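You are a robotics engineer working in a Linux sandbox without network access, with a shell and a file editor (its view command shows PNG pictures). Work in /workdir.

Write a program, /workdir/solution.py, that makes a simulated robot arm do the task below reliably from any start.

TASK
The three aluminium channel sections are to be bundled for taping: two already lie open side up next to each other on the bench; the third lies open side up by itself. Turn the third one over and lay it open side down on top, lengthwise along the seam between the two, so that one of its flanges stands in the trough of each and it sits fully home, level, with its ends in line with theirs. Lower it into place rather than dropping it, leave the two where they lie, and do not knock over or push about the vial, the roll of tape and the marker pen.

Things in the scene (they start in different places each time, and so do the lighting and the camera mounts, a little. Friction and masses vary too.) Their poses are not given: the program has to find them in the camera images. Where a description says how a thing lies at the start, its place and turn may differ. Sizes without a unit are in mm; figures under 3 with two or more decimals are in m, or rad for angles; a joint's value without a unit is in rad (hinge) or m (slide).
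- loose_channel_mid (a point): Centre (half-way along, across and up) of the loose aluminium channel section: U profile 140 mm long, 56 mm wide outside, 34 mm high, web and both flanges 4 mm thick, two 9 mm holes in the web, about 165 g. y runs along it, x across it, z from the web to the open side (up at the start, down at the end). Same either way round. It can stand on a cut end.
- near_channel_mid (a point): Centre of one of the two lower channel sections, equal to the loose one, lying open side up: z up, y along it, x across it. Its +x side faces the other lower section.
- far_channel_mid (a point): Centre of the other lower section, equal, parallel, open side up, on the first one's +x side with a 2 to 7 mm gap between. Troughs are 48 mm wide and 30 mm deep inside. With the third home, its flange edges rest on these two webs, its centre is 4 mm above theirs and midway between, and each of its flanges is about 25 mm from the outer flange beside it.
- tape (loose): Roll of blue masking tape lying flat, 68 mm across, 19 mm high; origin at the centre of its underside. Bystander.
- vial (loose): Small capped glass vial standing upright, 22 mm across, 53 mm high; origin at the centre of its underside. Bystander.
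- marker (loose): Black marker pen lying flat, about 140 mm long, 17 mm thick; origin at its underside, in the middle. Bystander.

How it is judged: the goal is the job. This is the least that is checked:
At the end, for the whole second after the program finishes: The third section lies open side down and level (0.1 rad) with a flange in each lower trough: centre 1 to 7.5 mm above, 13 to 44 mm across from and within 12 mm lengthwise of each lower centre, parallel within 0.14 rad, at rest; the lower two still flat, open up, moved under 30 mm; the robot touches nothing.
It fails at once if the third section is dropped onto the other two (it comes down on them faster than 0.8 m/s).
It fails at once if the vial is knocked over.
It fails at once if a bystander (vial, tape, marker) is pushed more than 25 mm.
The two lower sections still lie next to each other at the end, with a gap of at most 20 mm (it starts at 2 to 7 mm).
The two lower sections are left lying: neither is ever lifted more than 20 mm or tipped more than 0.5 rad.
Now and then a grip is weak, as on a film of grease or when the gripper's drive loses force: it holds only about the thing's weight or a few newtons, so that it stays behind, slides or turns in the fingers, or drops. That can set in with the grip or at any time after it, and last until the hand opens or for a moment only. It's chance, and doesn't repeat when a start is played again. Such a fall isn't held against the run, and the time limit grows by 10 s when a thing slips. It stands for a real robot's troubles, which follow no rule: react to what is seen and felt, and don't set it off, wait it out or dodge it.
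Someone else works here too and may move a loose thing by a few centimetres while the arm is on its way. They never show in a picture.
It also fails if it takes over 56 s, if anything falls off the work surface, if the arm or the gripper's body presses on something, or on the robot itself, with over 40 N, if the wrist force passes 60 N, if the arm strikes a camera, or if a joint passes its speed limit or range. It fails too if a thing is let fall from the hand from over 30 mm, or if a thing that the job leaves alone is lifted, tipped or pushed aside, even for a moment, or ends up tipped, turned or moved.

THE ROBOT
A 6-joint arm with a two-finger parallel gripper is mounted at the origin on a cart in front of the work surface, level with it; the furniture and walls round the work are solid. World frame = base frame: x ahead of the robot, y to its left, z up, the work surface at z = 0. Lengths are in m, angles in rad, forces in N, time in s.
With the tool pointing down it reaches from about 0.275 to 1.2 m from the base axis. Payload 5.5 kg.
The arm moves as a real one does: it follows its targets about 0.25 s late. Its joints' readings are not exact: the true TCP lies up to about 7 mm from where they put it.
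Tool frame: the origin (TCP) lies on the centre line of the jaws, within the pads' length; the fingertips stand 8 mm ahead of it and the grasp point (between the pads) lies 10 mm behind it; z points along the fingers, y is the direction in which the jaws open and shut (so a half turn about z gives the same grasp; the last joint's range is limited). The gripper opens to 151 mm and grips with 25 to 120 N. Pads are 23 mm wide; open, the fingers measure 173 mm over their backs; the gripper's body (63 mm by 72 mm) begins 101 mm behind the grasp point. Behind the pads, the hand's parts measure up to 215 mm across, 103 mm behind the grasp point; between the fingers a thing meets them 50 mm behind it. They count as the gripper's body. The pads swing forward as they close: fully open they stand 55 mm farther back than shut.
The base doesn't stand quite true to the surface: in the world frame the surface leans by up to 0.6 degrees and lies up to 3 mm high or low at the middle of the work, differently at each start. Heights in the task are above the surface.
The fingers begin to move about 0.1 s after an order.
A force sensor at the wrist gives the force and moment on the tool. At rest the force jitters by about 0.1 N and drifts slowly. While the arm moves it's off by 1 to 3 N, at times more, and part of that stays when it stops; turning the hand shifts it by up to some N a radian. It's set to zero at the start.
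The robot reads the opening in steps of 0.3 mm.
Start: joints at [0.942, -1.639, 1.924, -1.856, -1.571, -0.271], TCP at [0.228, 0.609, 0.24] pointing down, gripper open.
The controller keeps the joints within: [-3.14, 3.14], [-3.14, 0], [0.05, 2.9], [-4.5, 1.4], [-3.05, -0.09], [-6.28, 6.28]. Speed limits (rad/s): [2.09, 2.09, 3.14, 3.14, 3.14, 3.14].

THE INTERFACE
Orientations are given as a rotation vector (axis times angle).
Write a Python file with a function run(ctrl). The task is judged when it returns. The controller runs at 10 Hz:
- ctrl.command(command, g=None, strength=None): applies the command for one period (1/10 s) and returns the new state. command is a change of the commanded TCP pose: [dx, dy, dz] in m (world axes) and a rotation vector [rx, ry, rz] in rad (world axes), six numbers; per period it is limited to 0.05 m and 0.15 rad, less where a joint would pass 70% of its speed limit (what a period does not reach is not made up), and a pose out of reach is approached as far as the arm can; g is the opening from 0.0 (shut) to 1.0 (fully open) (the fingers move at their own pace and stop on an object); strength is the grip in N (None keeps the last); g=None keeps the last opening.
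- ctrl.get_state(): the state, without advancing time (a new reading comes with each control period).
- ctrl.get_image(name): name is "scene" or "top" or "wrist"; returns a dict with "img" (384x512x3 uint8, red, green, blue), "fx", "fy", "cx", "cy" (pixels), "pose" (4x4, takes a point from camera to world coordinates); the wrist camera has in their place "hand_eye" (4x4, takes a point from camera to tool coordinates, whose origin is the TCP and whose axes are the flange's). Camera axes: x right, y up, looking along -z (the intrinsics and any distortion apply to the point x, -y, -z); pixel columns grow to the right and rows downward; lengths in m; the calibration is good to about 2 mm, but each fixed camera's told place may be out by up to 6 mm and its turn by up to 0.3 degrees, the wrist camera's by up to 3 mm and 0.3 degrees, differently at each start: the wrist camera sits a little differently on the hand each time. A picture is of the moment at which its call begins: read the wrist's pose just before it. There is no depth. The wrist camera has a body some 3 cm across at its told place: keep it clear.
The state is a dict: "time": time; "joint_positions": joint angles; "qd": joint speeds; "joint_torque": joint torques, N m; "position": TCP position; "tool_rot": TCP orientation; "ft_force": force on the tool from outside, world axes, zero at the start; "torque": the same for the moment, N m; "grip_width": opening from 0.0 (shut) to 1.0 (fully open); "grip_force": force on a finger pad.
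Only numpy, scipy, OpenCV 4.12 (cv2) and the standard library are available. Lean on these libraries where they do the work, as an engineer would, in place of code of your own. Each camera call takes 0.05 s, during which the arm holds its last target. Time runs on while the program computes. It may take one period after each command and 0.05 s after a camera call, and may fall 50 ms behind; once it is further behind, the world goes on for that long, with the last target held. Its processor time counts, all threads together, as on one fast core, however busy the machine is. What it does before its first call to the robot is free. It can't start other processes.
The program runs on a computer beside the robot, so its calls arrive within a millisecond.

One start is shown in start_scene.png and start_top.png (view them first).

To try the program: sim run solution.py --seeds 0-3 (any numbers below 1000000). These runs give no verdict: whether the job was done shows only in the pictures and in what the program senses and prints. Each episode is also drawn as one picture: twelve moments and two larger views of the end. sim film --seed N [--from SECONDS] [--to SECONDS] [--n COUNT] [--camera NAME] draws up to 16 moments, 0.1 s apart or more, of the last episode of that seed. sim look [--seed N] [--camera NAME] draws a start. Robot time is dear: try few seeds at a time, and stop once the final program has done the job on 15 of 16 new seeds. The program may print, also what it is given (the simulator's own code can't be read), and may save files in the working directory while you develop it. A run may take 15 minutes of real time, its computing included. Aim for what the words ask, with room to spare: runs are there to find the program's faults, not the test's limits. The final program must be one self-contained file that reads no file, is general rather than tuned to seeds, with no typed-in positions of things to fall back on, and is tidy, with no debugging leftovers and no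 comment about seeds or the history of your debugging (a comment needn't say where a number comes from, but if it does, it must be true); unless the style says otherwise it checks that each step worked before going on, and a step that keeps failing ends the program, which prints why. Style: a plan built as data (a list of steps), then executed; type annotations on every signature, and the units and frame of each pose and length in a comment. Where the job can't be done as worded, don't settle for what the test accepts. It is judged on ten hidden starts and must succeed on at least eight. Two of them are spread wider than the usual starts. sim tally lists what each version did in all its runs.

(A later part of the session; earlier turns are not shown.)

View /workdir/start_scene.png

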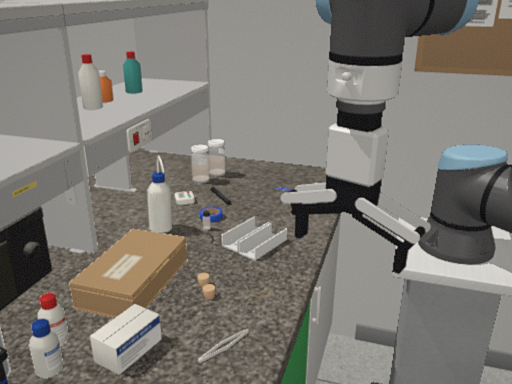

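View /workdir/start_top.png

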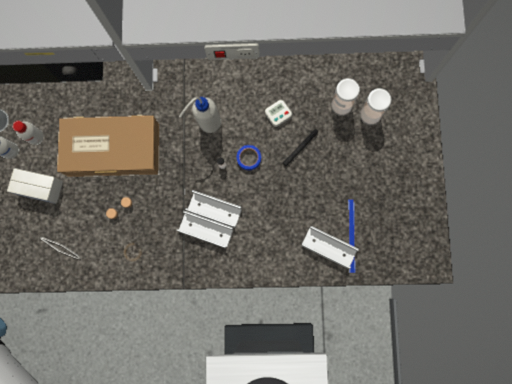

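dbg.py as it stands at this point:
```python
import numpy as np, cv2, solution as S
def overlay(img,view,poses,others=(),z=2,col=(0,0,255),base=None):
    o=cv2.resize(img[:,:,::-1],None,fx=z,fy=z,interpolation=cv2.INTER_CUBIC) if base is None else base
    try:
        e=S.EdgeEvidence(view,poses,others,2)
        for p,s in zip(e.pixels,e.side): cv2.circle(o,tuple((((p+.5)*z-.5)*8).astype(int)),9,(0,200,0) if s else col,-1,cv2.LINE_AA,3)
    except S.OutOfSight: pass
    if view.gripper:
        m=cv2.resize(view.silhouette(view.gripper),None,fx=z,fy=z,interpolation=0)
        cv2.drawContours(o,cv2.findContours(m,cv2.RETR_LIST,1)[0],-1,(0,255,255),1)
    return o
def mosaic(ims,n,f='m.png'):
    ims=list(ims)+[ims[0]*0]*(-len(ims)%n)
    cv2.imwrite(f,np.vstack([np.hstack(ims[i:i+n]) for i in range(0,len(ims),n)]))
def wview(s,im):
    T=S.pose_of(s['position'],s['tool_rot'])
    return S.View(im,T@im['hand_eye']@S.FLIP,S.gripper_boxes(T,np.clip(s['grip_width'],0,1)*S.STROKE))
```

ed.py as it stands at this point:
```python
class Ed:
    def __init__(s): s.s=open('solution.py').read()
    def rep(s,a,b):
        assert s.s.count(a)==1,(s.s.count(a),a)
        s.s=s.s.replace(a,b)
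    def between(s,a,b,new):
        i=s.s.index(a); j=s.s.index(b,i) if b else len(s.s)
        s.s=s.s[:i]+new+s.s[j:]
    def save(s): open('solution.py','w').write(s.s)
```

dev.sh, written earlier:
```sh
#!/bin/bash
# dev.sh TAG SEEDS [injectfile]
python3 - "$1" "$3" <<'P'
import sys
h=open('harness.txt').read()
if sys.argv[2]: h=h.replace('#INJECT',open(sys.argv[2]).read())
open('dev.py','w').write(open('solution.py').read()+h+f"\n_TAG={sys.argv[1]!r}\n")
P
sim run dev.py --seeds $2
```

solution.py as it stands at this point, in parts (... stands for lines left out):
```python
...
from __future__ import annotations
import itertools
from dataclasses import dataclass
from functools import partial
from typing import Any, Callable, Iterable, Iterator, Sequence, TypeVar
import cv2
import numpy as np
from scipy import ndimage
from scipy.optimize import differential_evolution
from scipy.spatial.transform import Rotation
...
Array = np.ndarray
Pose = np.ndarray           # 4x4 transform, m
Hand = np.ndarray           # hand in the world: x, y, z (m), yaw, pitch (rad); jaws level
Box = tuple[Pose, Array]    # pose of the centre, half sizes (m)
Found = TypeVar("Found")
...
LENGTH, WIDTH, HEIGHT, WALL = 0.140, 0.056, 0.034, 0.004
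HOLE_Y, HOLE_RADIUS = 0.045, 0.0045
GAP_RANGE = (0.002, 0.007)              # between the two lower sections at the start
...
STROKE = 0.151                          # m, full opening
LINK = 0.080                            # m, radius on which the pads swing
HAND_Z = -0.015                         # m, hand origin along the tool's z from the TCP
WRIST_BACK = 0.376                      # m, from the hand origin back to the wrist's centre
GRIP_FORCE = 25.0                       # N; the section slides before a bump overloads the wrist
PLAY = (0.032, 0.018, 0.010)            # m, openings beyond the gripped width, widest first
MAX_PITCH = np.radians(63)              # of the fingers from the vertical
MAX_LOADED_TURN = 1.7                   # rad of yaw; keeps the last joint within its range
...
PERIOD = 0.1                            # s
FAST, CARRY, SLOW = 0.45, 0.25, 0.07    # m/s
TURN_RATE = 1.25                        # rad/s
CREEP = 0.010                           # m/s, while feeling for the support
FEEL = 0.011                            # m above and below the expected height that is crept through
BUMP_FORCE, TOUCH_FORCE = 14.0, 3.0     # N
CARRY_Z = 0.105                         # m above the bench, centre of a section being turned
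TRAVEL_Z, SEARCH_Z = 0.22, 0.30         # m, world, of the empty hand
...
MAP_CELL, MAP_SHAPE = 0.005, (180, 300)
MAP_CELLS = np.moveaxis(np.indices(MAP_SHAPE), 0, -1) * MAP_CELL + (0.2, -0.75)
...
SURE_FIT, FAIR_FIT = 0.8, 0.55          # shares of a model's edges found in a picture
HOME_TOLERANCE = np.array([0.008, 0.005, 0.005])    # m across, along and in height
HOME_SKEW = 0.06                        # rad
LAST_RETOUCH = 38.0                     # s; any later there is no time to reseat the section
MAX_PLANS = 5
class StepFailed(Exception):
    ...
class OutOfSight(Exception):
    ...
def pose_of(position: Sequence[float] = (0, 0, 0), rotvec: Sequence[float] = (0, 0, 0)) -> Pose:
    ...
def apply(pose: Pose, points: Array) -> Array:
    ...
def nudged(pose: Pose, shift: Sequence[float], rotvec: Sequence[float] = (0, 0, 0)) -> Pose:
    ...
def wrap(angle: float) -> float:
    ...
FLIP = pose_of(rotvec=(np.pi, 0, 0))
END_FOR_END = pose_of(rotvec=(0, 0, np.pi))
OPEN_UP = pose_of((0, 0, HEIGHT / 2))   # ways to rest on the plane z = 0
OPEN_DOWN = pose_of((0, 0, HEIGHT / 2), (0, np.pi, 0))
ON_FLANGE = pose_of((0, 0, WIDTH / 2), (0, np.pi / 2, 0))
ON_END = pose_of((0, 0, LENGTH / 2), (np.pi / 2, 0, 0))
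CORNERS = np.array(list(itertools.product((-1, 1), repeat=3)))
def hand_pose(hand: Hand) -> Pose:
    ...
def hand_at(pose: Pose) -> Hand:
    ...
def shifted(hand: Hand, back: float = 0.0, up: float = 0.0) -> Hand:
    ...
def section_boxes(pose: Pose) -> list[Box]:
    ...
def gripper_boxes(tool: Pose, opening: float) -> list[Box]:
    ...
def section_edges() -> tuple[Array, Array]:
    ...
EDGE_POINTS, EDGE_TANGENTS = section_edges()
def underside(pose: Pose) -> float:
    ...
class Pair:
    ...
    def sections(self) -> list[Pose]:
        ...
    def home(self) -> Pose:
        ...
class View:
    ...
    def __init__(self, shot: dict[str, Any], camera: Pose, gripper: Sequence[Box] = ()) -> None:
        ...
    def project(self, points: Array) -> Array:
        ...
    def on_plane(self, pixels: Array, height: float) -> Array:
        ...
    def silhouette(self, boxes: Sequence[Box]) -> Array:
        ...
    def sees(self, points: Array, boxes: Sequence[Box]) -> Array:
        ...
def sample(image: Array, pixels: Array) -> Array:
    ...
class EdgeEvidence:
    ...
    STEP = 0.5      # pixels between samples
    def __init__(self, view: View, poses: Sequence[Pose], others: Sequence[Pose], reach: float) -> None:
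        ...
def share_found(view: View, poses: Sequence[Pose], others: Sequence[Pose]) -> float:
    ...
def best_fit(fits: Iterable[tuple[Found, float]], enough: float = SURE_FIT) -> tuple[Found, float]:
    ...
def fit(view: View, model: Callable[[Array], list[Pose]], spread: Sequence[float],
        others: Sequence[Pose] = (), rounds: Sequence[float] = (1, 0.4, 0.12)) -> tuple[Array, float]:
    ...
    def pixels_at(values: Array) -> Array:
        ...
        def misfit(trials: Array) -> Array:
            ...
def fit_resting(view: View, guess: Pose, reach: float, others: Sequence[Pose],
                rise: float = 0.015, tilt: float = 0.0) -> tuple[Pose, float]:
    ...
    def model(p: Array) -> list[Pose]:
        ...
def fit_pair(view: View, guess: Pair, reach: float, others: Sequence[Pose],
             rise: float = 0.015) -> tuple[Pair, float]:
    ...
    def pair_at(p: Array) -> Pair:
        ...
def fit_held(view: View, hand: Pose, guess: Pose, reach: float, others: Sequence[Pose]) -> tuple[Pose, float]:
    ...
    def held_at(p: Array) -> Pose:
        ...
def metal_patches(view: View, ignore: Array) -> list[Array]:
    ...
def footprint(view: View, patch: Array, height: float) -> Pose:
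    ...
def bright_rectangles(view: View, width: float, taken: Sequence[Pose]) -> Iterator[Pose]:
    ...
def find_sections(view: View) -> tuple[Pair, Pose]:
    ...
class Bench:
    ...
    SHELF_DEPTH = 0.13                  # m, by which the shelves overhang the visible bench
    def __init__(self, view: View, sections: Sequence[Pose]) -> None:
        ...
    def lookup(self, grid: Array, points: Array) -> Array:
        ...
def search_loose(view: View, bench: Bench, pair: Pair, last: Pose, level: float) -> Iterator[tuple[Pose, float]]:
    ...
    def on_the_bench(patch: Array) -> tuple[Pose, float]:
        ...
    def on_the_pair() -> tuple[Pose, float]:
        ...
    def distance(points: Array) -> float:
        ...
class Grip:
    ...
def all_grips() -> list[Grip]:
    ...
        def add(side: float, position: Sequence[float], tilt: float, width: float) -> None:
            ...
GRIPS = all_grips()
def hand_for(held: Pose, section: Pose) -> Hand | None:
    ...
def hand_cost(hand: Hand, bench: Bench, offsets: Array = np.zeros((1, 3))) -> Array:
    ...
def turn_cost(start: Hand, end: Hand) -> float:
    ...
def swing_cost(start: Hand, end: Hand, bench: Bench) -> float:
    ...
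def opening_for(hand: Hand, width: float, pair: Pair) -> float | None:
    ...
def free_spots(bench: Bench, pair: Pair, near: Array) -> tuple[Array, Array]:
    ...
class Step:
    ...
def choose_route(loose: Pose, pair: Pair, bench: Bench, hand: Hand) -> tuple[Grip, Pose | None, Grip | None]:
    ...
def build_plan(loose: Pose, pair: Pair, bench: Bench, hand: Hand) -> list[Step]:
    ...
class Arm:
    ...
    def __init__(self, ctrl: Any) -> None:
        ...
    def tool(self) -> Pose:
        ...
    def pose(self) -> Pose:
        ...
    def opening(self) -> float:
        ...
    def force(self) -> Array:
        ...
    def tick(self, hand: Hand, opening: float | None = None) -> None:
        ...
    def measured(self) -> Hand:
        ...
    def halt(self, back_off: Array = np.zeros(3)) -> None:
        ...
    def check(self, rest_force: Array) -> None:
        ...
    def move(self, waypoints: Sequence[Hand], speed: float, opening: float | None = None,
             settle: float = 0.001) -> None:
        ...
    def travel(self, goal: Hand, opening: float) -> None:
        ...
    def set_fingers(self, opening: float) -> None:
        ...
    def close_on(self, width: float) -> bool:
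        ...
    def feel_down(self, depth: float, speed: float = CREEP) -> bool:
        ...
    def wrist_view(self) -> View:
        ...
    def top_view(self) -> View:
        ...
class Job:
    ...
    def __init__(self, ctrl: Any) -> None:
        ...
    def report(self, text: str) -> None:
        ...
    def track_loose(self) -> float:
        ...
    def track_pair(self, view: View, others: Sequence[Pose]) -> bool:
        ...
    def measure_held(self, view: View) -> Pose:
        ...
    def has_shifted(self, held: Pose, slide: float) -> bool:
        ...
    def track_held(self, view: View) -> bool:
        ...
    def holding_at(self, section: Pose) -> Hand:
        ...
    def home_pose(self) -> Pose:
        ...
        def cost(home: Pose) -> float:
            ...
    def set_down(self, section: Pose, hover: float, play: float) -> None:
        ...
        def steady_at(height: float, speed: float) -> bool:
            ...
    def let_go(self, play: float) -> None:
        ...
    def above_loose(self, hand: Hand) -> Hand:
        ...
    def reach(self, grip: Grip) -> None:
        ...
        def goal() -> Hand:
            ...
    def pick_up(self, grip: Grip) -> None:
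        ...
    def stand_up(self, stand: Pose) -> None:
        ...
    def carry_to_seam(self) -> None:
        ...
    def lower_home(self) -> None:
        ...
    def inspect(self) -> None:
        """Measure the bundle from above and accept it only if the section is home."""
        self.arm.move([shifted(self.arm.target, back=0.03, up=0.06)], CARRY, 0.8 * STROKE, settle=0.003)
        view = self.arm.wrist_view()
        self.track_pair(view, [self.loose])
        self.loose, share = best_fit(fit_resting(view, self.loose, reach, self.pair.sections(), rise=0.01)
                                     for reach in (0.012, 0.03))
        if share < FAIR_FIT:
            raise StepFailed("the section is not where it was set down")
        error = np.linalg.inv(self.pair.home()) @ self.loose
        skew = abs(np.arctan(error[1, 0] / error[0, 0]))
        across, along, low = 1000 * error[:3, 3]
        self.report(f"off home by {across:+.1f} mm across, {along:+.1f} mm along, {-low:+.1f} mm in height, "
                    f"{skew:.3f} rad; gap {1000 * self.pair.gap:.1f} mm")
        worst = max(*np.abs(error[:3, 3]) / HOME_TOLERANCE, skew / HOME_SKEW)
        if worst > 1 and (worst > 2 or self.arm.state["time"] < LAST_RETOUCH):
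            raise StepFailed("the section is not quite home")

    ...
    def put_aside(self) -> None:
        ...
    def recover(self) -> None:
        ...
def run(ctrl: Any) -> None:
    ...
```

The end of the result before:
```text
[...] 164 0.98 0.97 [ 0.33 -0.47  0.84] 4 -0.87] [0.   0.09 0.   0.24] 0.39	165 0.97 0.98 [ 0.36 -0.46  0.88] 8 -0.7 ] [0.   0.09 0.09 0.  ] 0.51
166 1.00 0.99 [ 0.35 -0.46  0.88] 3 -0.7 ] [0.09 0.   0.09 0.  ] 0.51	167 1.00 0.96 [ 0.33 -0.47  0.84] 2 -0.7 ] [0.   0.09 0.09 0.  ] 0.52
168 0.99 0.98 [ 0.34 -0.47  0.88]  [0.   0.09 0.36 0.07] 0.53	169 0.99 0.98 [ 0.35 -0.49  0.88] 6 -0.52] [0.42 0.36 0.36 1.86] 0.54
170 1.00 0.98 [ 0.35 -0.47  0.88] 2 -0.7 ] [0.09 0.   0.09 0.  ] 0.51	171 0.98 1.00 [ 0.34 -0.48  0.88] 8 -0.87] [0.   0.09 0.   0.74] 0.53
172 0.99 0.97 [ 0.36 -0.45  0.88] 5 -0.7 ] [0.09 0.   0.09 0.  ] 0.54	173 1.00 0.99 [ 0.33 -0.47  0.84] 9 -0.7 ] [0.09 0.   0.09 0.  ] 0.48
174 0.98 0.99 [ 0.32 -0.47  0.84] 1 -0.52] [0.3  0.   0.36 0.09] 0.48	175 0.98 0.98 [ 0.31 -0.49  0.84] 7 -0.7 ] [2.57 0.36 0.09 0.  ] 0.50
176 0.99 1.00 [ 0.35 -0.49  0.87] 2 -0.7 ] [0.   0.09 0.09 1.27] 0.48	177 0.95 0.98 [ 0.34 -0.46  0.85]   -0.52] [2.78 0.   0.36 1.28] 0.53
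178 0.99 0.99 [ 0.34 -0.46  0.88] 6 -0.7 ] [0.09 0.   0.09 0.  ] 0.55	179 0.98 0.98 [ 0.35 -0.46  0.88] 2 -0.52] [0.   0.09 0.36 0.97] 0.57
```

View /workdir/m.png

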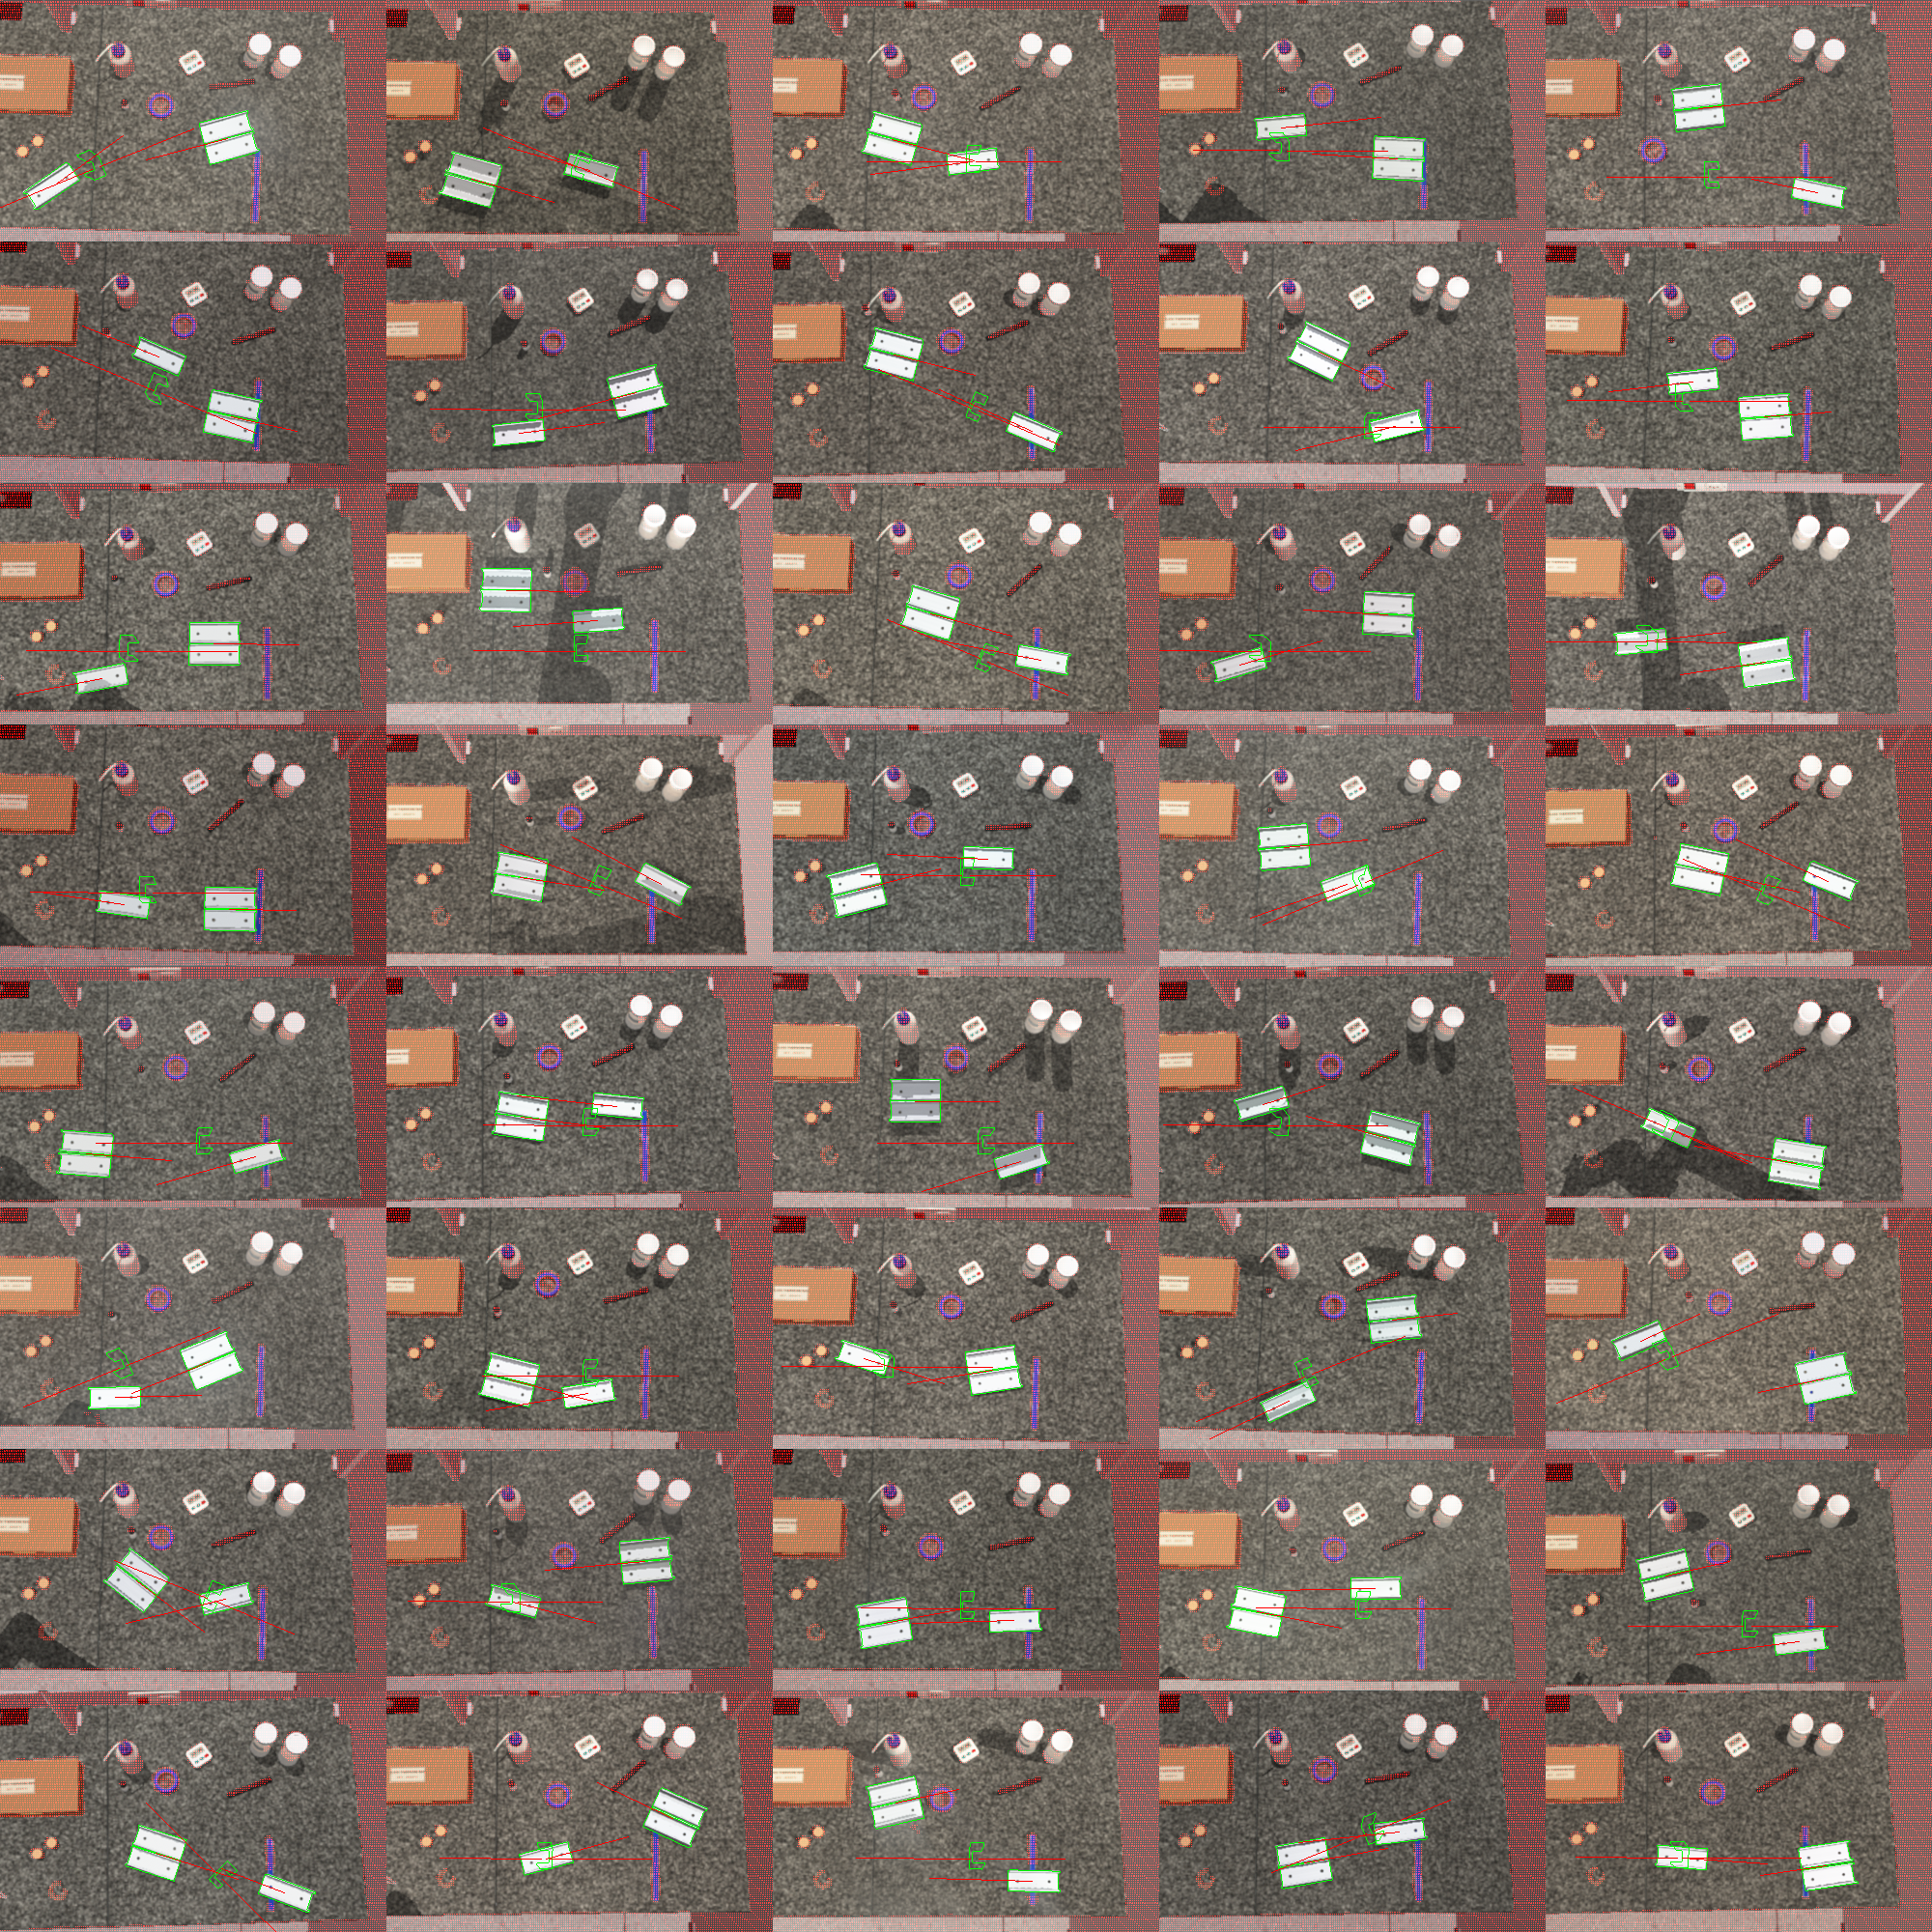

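```bash
cd /workdir; cat > a6.py <<'E'
import pickle
from dbg import *
D=pickle.load(open('data/probe.pkl','rb'));I=[d for d in D if d[2] is not None]
mosaic([cv2.resize(I[k][2]['img'][:,:,::-1],None,fx=2,fy=2,interpolation=cv2.INTER_CUBIC) for k in (0,7)],2)
E
python3 a6.py
```

View /workdir/m.png

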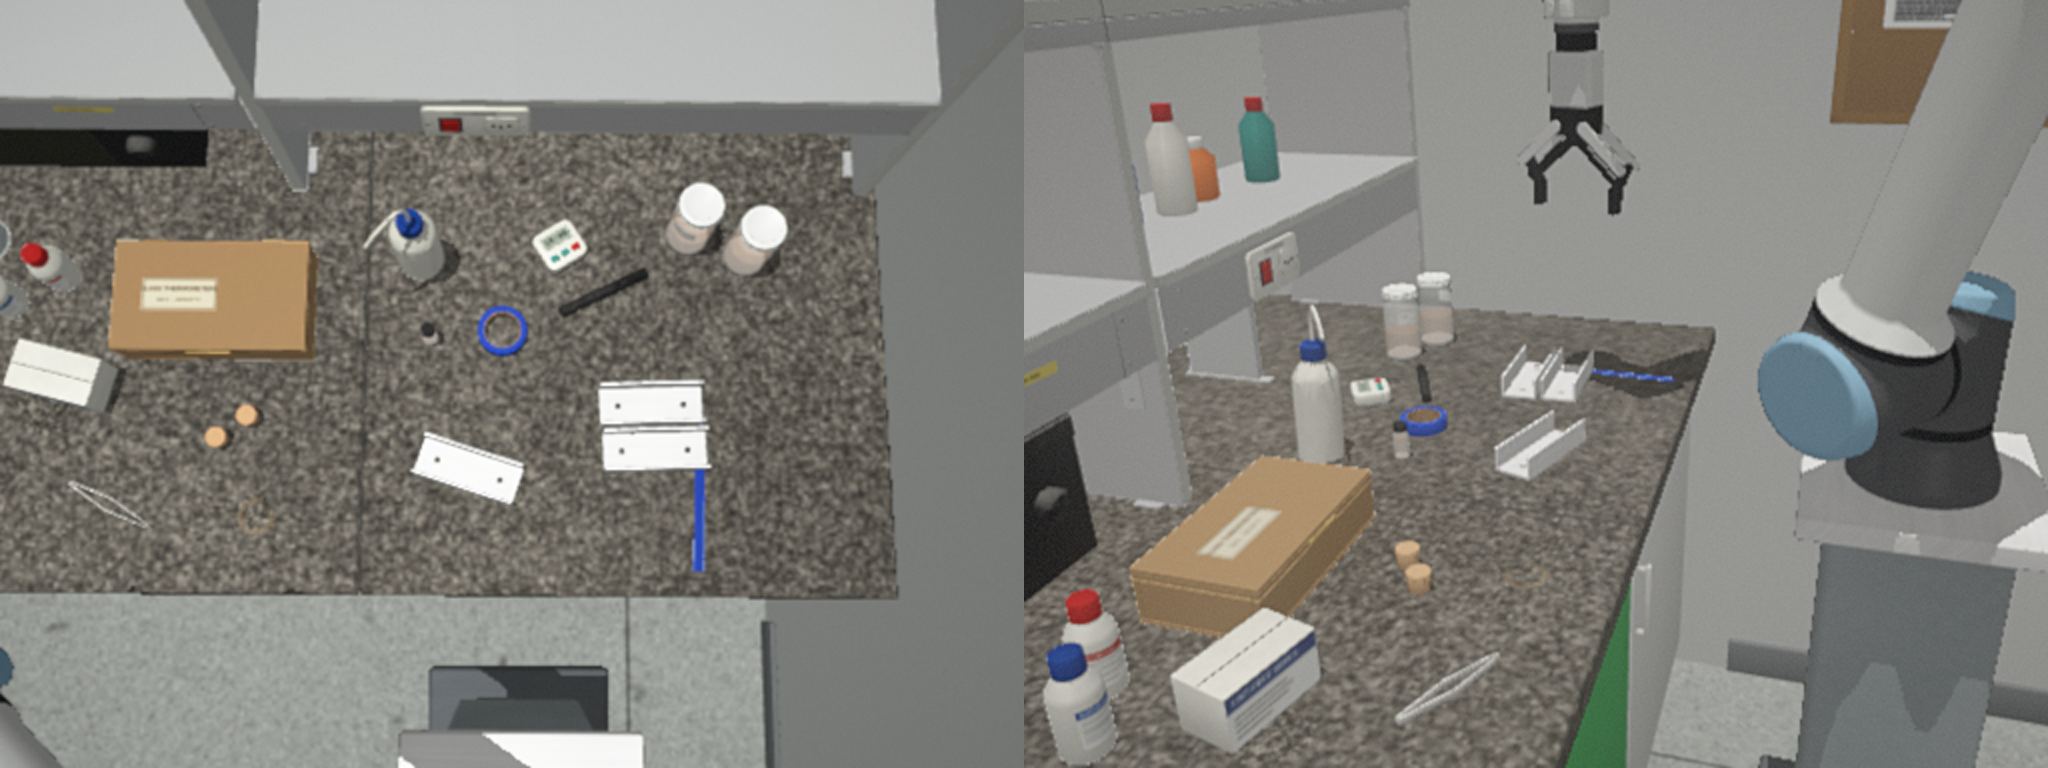

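```bash
cd /workdir; cat > a6.py <<'E'
import pickle
from dbg import *
D=pickle.load(open('data/probe.pkl','rb'));I=[d for d in D if d[2] is not None]
def P(im): return np.array([[im['fx'],0,im['cx']],[0,im['fy'],im['cy']],[0,0,1]])@np.linalg.inv(im['pose']@S.FLIP)[:3]
for n,a,b in [('skirt',(763,622),(1729,668)),('box',(309,349),(1371,470)),('cap',(409,222),(1313,345)),('socket',(450,125),(1266,272)),('jar',(702,204),(1400,290))]:
    X=cv2.triangulatePoints(P(I[0][2]),P(I[7][2]),np.array(a)/2.,(np.array(b)-(1024,0))/2.); print(n,(X[:3]/X[3]).ravel().round(3))
E
python3 a6.py
python3 - <<'E'
from ed import Ed
e=Ed()
e.rep("CARRY, 0.8 * STROKE, settle","CARRY, WIDTH + PLAY[0], settle")
e.save()
E
./dev.sh b 1-4
```

```text
skirt [ 0.248 -0.513 -0.79 ]
box [0.646 0.282 0.066]
cap [0.788 0.141 0.162]
socket [0.88  0.085 0.241]
jar [ 0.829 -0.237  0.115]
seed 1: ran (24.83 s, 0.28 s of it while the program computed)
  peaks (forces smoothed over 0.04 s; joint_speed as a share of its limit): {'wrist_N': 26.98, 'joint_speed': 0.5}
  printed:
      0.0 s  reach for the section
      5.3 s  grip and lift it
      7.2 s  stand it on its end
     12.7 s  touched down -1.8 mm from the expected height
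     13.9 s  reach for it from the web's side
     18.5 s  grip and lift it again
     20.2 s  bring it over the seam, open side down
    Traceback (most recent call last):
      File "/workdir/dev.py", line 1073, in run
        try: _run(c)
             ~~~~^^^
      File "/workdir/dev.py", line 1042, in run
        step.action(job, *step.arguments)
        ~~~~~~~~~~~^^^^^^^^^^^^^^^^^^^^^^
      File "/workdir/dev.py", line 949, in carry_to_seam
        self.track_held(view)
        ~~~~~~~~~~~~~~~^^^^^^
      File "/workdir/dev.py", line 843, in track_held
        held = self.measure_held(view)
      File "/workdir/dev.py", line 828, in measure_held
        guesses = [stayed] * (abs(stayed[1, 3]) < 0.005 and np.linalg.norm(stayed[:3, 3]) < LENGTH / 2)
                  ~~~~~~~~~^~~~~~~~~~~~~~~~~~~~~~~~~~~~~~~~~~~~~~~~~~~~~~~~~~~~~~~~~~~~~~~~~~~~~~~~~~~~
    TypeError: can't multiply sequence by non-int of type 'numpy.bool'
    
    log 492.175
seed 2: ran (49.08 s, 0.82 s of it while the program computed)
  peaks (forces smoothed over 0.04 s; joint_speed as a share of its limit): {'wrist_N': 18.01, 'joint_speed': 0.48}; upsets: ['loose_channel was moved 19 mm at 3.0 s']
  printed:
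      0.0 s  reach for the section
      6.4 s  grip and lift it
      8.3 s  stand it on its end
     13.6 s  touched down -3.6 mm from the expected height
     14.8 s  reach for it from the web's side
     19.5 s  grip and lift it again
     21.2 s  bring it over the seam, open side down
     24.8 s  lower it home
     28.5 s  touched down +0.4 mm from the expected height
     29.3 s  inspect the bundle
     30.2 s  off home by -0.1 mm across, -3.4 mm along, +5.3 mm in height, 0.005 rad; gap 5.1 mm
     30.2 s  failed: the section is not quite home
     30.2 s  look for the section
     31.8 s  reach for the section
     37.8 s  grip and lift it
     39.7 s  bring it over the seam, open side down
     40.7 s  lower it home
     42.5 s  the section has shifted in the fingers
     45.9 s  touched down +4.5 mm from the expected height
     46.7 s  inspect the bundle
     47.6 s  off home by -0.1 mm across, -0.9 mm along, +3.5 mm in height, 0.002 rad; gap 4.9 mm
     47.6 s  done
    log 492.175
seed 3: ran (8.71 s, 0.31 s of it while the program computed)
  peaks (forces smoothed over 0.04 s; joint_speed as a share of its limit): {'wrist_N': 3.56, 'joint_speed': 0.28}; upsets: ['loose_channel was moved 25 mm at 2.1 s']
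  printed:
      0.0 s  reach for the section
      5.4 s  grip and lift it
    Traceback (most recent call last):
      File "/workdir/dev.py", line 1073, in run
        try: _run(c)
             ~~~~^^^
      File "/workdir/dev.py", line 1042, in run
        step.action(job, *step.arguments)
        ~~~~~~~~~~~^^^^^^^^^^^^^^^^^^^^^^
      File "/workdir/dev.py", line 926, in pick_up
        held = self.measure_held(self.arm.wrist_view())
      File "/workdir/dev.py", line 828, in measure_held
        guesses = [stayed] * (abs(stayed[1, 3]) < 0.005 and np.linalg.norm(stayed[:3, 3]) < LENGTH / 2)
                  ~~~~~~~~~^~~~~~~~~~~~~~~~~~~~~~~~~~~~~~~~~~~~~~~~~~~~~~~~~~~~~~~~~~~~~~~~~~~~~~~~~~~~
    TypeError: can't multiply sequence by non-int of type 'numpy.bool'
    
    log 492.175
seed 4: ran (25.01 s, 0.26 s of it while the program computed)
  peaks (forces smoothed over 0.04 s; joint_speed as a share of its limit): {'wrist_N': 36.7, 'joint_speed': 0.5}
  printed:
      0.0 s  reach for the section
      4.6 s  grip and lift it
      6.5 s  stand it on its end
     11.9 s  touched down -1.4 mm from the expected height
     13.1 s  reach for it from the web's side
     17.9 s  grip and lift it again
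     19.6 s  bring it over the seam, open side down
    Traceback (most recent call last):
      File "/workdir/dev.py", line 1073, in run
        try: _run(c)
             ~~~~^^^
      File "/workdir/dev.py", line 1042, in run
        step.action(job, *step.arguments)
        ~~~~~~~~~~~^^^^^^^^^^^^^^^^^^^^^^
      File "/workdir/dev.py", line 949, in carry_to_seam
        self.track_held(view)
        ~~~~~~~~~~~~~~~^^^^^^
      File "/workdir/dev.py", line 843, in track_held
        held = self.measure_held(view)
      File "/workdir/dev.py", line 828, in measure_held
        guesses = [stayed] * (abs(stayed[1, 3]) < 0.005 and np.linalg.norm(stayed[:3, 3]) < LENGTH / 2)
                  ~~~~~~~~~^~~~~~~~~~~~~~~~~~~~~~~~~~~~~~~~~~~~~~~~~~~~~~~~~~~~~~~~~~~~~~~~~~~~~~~~~~~~
    TypeError: can't multiply sequence by non-int of type 'numpy.bool'
    
    log 492.175
seed 1 drawn, picture: /workdir/pics/film_7_1.png
seed 2 drawn, picture: /workdir/pics/film_7_2.png
seed 3 drawn, picture: /workdir/pics/film_7_3.png
seed 4 drawn, picture: /workdir/pics/film_7_4.png
4 run
```

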